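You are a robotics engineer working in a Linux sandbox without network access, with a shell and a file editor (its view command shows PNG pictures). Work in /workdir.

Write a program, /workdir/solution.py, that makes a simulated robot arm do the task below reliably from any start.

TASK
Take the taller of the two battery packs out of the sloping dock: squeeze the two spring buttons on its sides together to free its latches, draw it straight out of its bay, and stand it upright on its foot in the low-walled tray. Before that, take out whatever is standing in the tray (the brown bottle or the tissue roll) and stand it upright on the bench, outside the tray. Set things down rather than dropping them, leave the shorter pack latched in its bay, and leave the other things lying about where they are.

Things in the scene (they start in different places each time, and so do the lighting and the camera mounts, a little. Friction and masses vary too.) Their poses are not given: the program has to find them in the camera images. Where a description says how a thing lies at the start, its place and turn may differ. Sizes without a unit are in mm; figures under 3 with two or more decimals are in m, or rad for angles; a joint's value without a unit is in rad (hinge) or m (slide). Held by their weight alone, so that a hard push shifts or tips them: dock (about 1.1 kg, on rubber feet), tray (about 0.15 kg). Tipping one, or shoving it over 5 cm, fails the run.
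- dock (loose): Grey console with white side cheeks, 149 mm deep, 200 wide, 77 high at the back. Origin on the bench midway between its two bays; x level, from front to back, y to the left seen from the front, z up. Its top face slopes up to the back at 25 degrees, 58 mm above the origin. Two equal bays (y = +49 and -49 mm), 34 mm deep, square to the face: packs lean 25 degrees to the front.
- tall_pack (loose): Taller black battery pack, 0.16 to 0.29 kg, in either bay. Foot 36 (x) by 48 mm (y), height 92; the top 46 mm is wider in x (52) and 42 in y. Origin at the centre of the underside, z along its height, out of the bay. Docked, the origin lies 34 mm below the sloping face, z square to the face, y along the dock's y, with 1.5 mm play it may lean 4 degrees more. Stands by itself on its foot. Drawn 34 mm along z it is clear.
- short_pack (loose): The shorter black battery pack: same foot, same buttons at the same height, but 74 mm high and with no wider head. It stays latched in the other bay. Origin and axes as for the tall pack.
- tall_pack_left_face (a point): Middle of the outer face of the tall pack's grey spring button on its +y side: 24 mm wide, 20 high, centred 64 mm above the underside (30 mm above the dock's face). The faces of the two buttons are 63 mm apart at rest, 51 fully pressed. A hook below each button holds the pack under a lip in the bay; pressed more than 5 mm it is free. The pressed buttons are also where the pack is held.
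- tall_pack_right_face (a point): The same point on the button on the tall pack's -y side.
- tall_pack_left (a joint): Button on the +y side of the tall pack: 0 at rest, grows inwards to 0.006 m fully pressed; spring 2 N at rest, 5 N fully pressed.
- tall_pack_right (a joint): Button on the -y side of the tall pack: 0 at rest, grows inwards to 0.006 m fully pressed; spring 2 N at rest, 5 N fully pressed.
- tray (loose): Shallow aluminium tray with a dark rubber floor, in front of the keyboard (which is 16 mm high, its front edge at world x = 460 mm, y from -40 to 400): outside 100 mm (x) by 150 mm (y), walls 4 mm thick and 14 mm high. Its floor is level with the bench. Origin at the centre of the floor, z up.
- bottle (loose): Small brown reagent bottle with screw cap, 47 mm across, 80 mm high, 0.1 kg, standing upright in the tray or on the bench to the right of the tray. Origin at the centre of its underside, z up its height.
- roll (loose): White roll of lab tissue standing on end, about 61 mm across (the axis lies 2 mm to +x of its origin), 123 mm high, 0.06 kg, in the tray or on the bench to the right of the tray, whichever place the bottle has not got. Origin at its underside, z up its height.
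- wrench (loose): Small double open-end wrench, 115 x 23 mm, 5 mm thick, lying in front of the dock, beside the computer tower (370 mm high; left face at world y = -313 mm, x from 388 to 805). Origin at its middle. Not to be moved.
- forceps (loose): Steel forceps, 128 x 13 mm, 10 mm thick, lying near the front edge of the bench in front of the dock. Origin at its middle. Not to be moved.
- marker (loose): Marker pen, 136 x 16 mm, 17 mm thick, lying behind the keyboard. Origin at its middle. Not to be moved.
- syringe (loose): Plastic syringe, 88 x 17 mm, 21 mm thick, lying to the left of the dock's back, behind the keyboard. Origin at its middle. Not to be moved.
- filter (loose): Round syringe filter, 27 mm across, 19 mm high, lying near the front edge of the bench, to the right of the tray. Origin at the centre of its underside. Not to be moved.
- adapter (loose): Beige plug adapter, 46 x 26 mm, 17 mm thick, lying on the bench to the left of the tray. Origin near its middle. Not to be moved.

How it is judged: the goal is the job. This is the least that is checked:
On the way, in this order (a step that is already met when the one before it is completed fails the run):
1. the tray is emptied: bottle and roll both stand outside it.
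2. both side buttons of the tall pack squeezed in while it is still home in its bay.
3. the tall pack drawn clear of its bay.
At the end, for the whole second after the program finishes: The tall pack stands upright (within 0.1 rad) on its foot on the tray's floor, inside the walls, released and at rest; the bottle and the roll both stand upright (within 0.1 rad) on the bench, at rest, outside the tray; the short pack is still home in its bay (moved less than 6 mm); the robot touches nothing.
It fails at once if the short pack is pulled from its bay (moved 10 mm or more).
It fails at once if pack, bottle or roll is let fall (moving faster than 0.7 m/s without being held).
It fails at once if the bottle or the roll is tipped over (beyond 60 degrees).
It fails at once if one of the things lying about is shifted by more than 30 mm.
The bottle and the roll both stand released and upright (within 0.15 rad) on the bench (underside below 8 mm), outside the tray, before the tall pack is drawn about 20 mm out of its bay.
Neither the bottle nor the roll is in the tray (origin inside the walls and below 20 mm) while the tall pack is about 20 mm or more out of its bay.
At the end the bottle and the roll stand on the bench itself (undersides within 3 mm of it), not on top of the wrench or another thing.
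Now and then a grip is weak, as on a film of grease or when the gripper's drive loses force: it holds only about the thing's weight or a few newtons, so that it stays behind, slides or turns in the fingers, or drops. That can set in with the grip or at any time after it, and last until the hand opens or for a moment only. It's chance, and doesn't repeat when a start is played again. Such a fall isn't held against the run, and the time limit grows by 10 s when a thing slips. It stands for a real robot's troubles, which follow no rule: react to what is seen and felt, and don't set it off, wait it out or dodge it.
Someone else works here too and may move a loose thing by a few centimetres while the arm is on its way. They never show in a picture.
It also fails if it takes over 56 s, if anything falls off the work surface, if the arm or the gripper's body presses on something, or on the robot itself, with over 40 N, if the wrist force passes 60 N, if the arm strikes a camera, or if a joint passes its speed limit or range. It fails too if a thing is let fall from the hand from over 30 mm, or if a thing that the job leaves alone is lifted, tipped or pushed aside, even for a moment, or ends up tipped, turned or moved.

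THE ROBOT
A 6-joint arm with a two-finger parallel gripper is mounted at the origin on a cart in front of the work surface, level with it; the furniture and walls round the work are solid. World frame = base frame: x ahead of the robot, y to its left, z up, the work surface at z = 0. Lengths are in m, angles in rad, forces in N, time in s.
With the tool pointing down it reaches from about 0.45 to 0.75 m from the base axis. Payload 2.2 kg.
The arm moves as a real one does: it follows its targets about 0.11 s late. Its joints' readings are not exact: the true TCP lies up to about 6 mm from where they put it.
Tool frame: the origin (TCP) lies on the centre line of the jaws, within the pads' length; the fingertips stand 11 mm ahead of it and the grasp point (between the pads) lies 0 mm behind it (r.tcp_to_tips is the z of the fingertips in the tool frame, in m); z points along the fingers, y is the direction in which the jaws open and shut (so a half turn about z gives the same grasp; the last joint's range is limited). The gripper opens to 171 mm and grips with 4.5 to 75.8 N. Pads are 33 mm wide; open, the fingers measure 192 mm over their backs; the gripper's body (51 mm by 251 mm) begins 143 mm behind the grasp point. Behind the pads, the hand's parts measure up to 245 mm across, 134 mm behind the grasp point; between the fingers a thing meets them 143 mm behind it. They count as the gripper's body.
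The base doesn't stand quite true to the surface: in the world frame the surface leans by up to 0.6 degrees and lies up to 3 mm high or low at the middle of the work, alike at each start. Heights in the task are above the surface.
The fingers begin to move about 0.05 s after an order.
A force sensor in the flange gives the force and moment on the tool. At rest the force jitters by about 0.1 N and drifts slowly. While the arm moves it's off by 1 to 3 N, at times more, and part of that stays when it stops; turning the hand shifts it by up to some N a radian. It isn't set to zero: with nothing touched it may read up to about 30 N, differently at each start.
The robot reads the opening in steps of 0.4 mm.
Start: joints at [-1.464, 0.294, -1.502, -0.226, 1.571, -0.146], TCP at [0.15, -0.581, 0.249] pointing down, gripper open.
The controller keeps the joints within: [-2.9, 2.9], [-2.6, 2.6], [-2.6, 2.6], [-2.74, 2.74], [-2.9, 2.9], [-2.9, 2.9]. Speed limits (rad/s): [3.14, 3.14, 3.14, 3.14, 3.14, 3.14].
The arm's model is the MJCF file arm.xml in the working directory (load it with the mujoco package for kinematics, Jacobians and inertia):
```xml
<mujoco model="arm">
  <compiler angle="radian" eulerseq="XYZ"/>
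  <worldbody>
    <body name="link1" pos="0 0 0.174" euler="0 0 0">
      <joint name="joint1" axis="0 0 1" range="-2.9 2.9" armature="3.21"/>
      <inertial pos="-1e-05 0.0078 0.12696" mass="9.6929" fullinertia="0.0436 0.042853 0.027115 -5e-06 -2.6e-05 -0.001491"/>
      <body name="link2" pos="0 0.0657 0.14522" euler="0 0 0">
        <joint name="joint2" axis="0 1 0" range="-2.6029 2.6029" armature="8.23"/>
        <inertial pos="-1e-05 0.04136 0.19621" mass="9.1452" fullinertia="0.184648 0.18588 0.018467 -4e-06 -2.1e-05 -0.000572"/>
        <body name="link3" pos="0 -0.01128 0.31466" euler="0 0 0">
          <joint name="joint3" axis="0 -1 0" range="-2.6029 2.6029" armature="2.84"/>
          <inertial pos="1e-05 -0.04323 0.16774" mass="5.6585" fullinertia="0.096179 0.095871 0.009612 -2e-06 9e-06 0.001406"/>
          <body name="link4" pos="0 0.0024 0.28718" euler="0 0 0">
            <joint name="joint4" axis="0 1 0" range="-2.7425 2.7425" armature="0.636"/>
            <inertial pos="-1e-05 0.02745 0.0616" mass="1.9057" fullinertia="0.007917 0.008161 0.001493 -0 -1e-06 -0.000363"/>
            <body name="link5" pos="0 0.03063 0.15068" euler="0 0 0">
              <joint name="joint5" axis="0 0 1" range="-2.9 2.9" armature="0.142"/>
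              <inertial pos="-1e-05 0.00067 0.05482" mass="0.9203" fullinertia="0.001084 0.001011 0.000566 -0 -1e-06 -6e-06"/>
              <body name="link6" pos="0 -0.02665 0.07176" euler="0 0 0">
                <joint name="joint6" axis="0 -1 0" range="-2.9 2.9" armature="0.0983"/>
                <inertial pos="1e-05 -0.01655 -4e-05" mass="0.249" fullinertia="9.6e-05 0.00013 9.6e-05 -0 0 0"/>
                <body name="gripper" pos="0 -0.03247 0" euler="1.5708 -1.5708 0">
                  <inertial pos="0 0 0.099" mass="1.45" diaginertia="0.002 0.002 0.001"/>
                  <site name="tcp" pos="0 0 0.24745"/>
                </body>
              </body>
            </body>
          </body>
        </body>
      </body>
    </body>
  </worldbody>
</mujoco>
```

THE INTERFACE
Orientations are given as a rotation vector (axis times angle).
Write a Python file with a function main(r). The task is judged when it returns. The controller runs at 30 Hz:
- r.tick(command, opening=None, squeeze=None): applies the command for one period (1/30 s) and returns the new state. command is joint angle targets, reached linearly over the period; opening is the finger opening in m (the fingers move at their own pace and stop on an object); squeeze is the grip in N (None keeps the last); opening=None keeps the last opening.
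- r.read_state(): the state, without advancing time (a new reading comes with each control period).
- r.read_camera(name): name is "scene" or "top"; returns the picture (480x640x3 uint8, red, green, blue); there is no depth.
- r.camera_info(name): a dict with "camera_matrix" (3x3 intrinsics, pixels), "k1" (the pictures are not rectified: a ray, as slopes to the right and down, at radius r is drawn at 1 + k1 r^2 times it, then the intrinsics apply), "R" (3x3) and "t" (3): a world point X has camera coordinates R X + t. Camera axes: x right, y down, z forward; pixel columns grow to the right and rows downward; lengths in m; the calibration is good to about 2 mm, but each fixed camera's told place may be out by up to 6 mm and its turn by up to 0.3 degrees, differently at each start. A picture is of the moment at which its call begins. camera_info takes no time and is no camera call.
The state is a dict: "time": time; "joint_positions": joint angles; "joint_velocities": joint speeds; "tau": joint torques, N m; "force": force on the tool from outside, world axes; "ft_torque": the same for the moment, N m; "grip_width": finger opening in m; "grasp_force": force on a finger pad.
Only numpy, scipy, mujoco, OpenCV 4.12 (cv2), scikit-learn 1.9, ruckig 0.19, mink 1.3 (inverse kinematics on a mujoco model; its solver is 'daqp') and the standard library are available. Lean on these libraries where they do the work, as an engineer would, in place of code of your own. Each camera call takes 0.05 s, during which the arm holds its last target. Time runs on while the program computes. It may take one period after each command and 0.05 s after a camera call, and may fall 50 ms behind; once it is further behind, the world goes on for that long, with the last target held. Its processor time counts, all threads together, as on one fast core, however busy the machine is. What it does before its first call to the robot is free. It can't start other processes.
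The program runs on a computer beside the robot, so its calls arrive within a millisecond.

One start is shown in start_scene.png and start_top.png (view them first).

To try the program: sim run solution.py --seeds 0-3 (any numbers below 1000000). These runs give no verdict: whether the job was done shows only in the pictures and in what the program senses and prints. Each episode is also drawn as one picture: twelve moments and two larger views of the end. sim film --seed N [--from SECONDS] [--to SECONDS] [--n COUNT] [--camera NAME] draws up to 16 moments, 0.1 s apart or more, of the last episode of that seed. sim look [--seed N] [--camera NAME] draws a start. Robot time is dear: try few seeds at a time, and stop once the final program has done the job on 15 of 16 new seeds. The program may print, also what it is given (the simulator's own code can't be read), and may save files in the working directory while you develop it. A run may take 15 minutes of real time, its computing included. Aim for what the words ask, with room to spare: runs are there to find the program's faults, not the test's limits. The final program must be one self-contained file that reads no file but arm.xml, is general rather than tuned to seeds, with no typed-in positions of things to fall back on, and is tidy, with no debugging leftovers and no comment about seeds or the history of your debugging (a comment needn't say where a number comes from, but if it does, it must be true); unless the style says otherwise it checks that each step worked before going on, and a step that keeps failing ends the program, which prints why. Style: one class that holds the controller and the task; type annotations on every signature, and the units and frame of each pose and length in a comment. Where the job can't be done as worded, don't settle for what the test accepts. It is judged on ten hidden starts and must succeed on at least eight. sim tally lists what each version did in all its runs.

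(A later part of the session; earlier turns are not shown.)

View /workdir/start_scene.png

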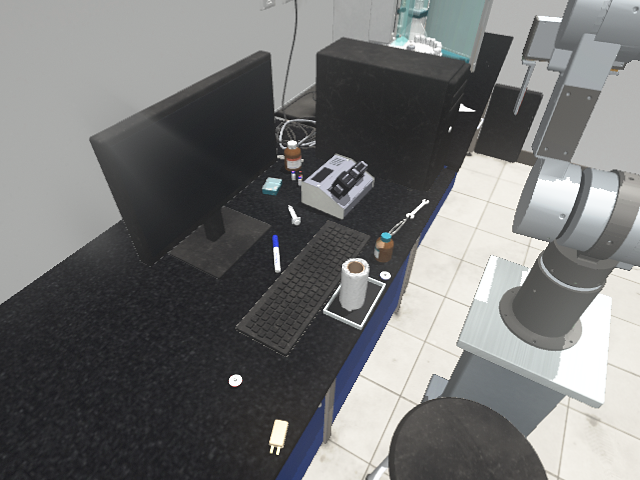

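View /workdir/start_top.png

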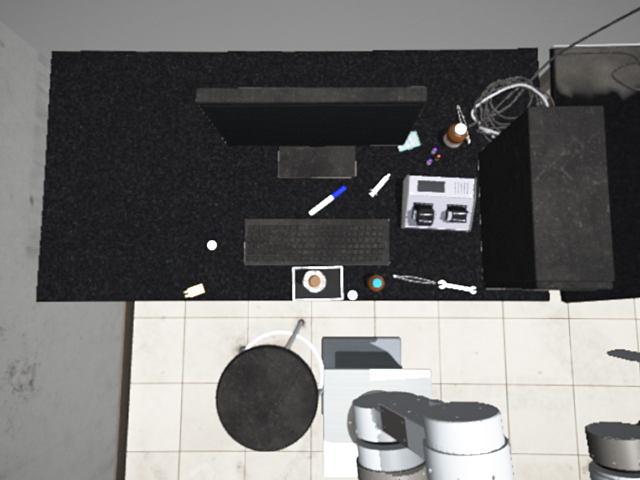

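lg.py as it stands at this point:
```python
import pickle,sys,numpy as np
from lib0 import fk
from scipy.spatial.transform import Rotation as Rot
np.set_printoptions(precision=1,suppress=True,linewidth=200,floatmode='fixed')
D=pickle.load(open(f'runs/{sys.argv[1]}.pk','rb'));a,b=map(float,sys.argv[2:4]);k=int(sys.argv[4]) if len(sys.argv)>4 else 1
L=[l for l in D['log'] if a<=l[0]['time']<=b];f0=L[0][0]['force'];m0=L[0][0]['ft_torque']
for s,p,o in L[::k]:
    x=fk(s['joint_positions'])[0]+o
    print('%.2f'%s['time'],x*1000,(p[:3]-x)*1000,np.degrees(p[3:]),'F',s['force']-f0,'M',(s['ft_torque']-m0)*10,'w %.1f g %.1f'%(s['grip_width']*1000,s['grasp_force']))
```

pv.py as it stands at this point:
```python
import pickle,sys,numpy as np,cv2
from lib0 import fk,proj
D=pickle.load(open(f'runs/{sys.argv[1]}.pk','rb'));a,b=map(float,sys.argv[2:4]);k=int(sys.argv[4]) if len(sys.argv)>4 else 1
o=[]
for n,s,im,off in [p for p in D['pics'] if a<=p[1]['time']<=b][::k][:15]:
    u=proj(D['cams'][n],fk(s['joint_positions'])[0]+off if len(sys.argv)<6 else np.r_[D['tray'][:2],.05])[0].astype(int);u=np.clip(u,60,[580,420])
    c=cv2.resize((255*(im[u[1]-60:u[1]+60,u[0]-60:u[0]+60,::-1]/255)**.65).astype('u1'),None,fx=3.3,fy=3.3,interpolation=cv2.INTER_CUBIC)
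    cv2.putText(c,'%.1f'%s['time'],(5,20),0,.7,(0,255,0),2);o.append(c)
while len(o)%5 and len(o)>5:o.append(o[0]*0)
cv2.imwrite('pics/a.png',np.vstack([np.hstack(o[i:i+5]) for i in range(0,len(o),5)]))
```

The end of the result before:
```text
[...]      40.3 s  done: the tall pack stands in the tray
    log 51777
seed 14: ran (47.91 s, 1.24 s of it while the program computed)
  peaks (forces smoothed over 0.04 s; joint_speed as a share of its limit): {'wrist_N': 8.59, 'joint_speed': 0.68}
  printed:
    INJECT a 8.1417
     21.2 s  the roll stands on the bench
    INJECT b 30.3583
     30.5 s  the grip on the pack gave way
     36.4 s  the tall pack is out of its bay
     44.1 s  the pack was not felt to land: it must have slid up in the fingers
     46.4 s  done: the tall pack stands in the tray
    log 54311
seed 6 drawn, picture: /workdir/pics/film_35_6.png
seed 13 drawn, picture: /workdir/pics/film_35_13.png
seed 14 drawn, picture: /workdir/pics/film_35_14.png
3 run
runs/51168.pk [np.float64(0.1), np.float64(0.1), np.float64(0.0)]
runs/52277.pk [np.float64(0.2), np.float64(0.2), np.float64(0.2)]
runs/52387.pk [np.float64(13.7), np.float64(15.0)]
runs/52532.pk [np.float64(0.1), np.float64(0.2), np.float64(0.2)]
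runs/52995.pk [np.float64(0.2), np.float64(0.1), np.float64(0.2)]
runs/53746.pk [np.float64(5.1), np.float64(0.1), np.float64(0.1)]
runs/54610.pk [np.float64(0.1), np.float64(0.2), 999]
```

```bash
cd /workdir; python lg.py 54311 30.1 31.6 3; python lg.py 54311 33.6 36.4 5;  python lg.py 54311 43.3 44.8 3; python pv.py 54311 26 50; cp pics/a.png pics/b.png;  python pv.py 54311 7.7 14; python -c "
import cv2,numpy as np
cv2.imwrite('pics/a.png',np.vstack([cv2.imread('pics/b.png'),cv2.imread('pics/a.png')]))"
```

View /workdir/pics/a.png

```text
30.12 [ 610.2 -124.8   81.4] [-1.2  0.0  3.0] [ -3.5 -28.5  -0.0] F [0.0 0.0 0.0] M [0.0 0.0 0.0] w 49.9 g 45.0
30.23 [ 608.8 -124.7   84.2] [-1.8  0.1  4.7] [ -3.5 -28.5  -0.0] F [ 0.0 -0.6 -0.3] M [-0.1  0.1  0.0] w 49.9 g 45.0
30.32 [ 606.5 -124.5   88.7] [-2.5  0.1  6.5] [ -3.5 -28.5  -0.0] F [ 0.0  0.3 -0.1] M [0.0 1.0 0.1] w 49.9 g 45.0
30.43 [ 603.4 -124.5   95.0] [-2.4  0.3  6.6] [ -3.5 -28.5  -0.0] F [-1.9 -0.5  0.4] M [0.2 5.5 0.0] w 50.7 g 21.8
30.52 [ 600.8 -124.4  101.9] [-0.6  0.3  1.4] [ -3.5 -28.5  -0.0] F [-2.1  0.3  0.8] M [ 0.3  6.7 -0.1] w 59.7 g 2.8
30.62 [ 601.8 -124.6  106.5] [-0.0  0.3 -6.6] [ -3.5 -28.5  -0.0] F [-1.2  0.1  6.2] M [0.4 0.2 0.1] w 66.9 g 0.0
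30.73 [ 601.9 -124.7  100.9] [ 1.7  0.3 -5.1] [ -3.5 -28.5  -0.0] F [-1.6 -0.7  2.9] M [-0.1  2.2 -0.2] w 68.0 g 0.0
30.82 [ 603.3 -124.6   95.2] [ 2.2  0.1 -3.3] [ -3.5 -28.5  -0.0] F [-1.9 -0.4  2.7] M [0.2 2.2 0.2] w 68.0 g 0.0
30.93 [ 605.2 -124.6   90.9] [ 2.1  0.0 -3.0] [ -3.5 -28.5  -0.0] F [-1.3  0.2  3.7] M [ 0.4  2.0 -0.0] w 68.0 g 0.0
31.02 [ 607.2 -124.7   87.2] [ 2.0 -0.1 -3.3] [ -3.5 -28.5  -0.0] F [-1.6 -0.1  3.9] M [0.3 2.1 0.1] w 68.0 g 0.0
31.12 [ 609.2 -124.7   83.4] [ 1.9 -0.1 -3.6] [ -3.5 -28.5  -0.0] F [-2.0 -0.6  3.6] M [0.3 2.1 0.0] w 68.0 g 0.0
31.23 [ 611.0 -124.8   79.5] [ 1.4 -0.1 -2.8] [ -3.5 -28.5  -0.0] F [-1.9  0.6  3.6] M [0.2 2.0 0.1] w 68.0 g 0.0
31.32 [ 612.0 -124.8   76.0] [ 0.6 -0.1  0.4] [ -3.5 -28.5  -0.0] F [-1.8 -0.4  1.3] M [-0.0  2.2  0.1] w 68.0 g 0.0
31.43 [ 612.3 -124.8   75.9] [ 0.2 -0.1  0.5] [ -3.5 -28.5  -0.0] F [-1.7  0.2  2.9] M [0.2 2.1 0.0] w 74.1 g 0.0
31.52 [ 612.4 -124.8   76.0] [ 0.2 -0.1  0.5] [ -3.5 -28.5  -0.0] F [-1.2  0.1  2.6] M [ 0.2  2.4 -0.1] w 78.2 g 0.0
33.62 [ 605.1 -124.7   88.0] [ 5.5 -0.1 -8.0] [ -3.5 -28.5   0.0] F [0.0 0.0 0.0] M [0.0 0.0 0.0] w 79.0 g 0.0
33.79 [ 610.7 -124.8   74.4] [ 1.9 -0.1  2.0] [ -3.5 -28.5   0.0] F [-1.0 -0.1 -1.1] M [0.2 0.4 0.2] w 79.0 g 0.0
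33.96 [ 612.2 -124.9   75.9] [ 0.3 -0.0  0.4] [ -3.5 -28.5   0.0] F [-1.5 -0.0  0.3] M [0.2 0.1 0.2] w 79.0 g 0.0
34.12 [ 612.5 -125.0   76.6] [ 0.1  0.0 -0.2] [ -3.5 -28.5   0.0] F [-1.0  0.0  0.6] M [0.4 0.3 0.1] w 73.0 g 0.0
34.29 [ 612.7 -124.4   76.8] [-0.2 -0.4 -0.4] [ -3.5 -28.5   0.0] F [-2.5  0.5  1.3] M [1.0 1.5 0.9] w 60.9 g 2.5
34.46 [ 612.7 -124.6   76.8] [-0.2 -0.2 -0.4] [ -3.5 -28.5   0.0] F [-1.4  1.2  1.6] M [2.5 1.4 1.4] w 54.4 g 4.0
34.62 [ 612.9 -123.8   76.8] [-0.3 -0.8 -0.4] [ -3.5 -28.5   0.0] F [-2.1  3.0  2.1] M [7.1 1.8 3.7] w 49.9 g 9.0
34.79 [ 612.9 -123.8   76.8] [-0.3 -0.4 -0.4] [ -3.5 -28.5   0.0] F [-1.6  2.8  1.8] M [8.0 1.1 4.2] w 49.9 g 9.0
34.96 [ 612.9 -123.8   76.8] [-0.3 -0.0 -0.4] [ -3.5 -28.5   0.0] F [-1.2  2.9  2.2] M [8.0 0.8 4.3] w 48.8 g 45.0
35.12 [ 612.9 -123.8   76.8] [-0.3  0.3 -0.3] [ -3.5 -28.5   0.0] F [-1.2  2.6  1.9] M [7.2 0.5 4.2] w 48.8 g 45.0
35.29 [ 612.8 -123.8   76.8] [-0.9  0.6  1.4] [ -3.5 -28.5   0.0] F [ 1.6  1.6 -0.2] M [ 4.6 -4.3  3.0] w 48.8 g 45.0
35.46 [ 611.0 -124.1   78.7] [-0.2  1.1  2.4] [ -3.5 -28.5   0.0] F [ 0.5 -0.7 -1.6] M [-0.2 -1.0 -0.2] w 48.8 g 45.0
35.62 [ 609.3 -123.4   81.6] [-0.7  0.5  4.2] [ -3.5 -28.5   0.0] F [-0.4 -0.2 -3.1] M [0.1 3.3 0.1] w 48.8 g 45.0
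35.79 [ 606.4 -122.9   88.6] [-2.2  0.3  6.8] [ -3.5 -28.5   0.0] F [-0.2  0.3 -3.5] M [0.2 3.2 0.0] w 48.8 g 45.0
35.96 [ 602.1 -122.7  100.3] [-2.9  0.3  5.7] [ -3.5 -28.5   0.0] F [ 0.3  0.2 -2.6] M [ 0.2  2.9 -0.1] w 48.8 g 45.0
36.12 [ 597.0 -122.3  110.7] [-2.8  0.3  5.8] [ -3.5 -28.5   0.0] F [-0.7  0.3 -3.0] M [0.2 3.1 0.1] w 48.8 g 45.0
36.29 [ 592.1 -121.9  121.1] [-2.6  0.2  5.4] [ -3.5 -28.5   0.0] F [-0.6  0.1 -2.6] M [0.3 3.1 0.1] w 48.8 g 45.0
43.31 [404.1 230.0  49.6] [-0.1 -0.0 -1.4] [0.0 0.0 0.0] F [0.0 0.0 0.0] M [0.0 0.0 0.0] w 48.8 g 45.0
43.41 [404.1 230.0  48.2] [-0.1  0.0 -1.4] [0.0 0.0 0.0] F [ 0.8 -0.1 -0.5] M [ 0.0 -0.0 -0.1] w 48.8 g 45.0
43.51 [404.1 230.0  46.8] [-0.1 -0.0 -1.4] [0.0 0.0 0.0] F [ 0.4 -0.2 -0.3] M [-0.0 -0.1  0.0] w 48.8 g 45.0
43.61 [404.1 230.0  45.4] [-0.1  0.0 -1.4] [0.0 0.0 0.0] F [ 0.4 -0.3 -0.2] M [-0.0 -0.1 -0.0] w 48.8 g 45.0
43.71 [404.1 230.0  44.0] [-0.1  0.0 -1.4] [0.0 0.0 0.0] F [ 0.5 -0.2 -0.6] M [-0.0  0.0  0.0] w 48.8 g 45.0
43.81 [404.1 230.0  42.6] [-0.1  0.0 -1.4] [0.0 0.0 0.0] F [ 0.4 -0.2 -0.6] M [-0.1 -0.1  0.1] w 48.8 g 45.0
43.91 [404.1 230.0  41.2] [-0.1  0.0 -1.4] [0.0 0.0 0.0] F [ 0.8  0.0 -0.9] M [-0.3 -0.1  0.1] w 48.8 g 45.0
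44.01 [404.1 230.0  39.8] [-0.1  0.0 -1.4] [0.0 0.0 0.0] F [ 0.2  0.1 -0.4] M [ 0.0 -0.1  0.1] w 48.8 g 45.0
44.11 [404.0 230.0  38.4] [ 0.0  0.0 -0.3] [0.0 0.0 0.0] F [-0.1  0.0 -0.1] M [-0.0 -0.3  0.2] w 48.8 g 45.0
44.21 [403.8 229.9  37.8] [0.2 0.1 0.3] [0.0 0.0 0.0] F [ 0.2  0.5 -0.7] M [-0.3  0.1  0.0] w 55.2 g 3.8
44.31 [404.4 230.1  38.3] [-0.4 -0.1 -0.2] [0.0 0.0 0.0] F [-0.3  0.2  1.9] M [-0.1  0.4  0.0] w 66.9 g 0.0
44.41 [404.4 230.1  38.3] [-0.4 -0.1 -0.2] [0.0 0.0 0.0] F [-0.1  0.1  1.5] M [-0.3  0.7  0.0] w 79.4 g 0.0
44.51 [404.7 230.2  38.6] [-0.7 -0.2 -0.5] [0.0 0.0 0.0] F [0.3 0.3 2.6] M [-0.1  0.2  0.1] w 87.7 g 0.0
44.61 [404.4 230.1  38.4] [-0.4 -0.1 -0.3] [0.0 0.0 0.0] F [0.0 0.6 1.3] M [-0.3  0.5 -0.0] w 88.8 g 0.0
44.71 [404.5 230.2  38.4] [-0.5 -0.2  0.1] [0.0 0.0 0.0] F [0.2 0.4 1.9] M [-0.1  0.3  0.1] w 88.8 g 0.0
```

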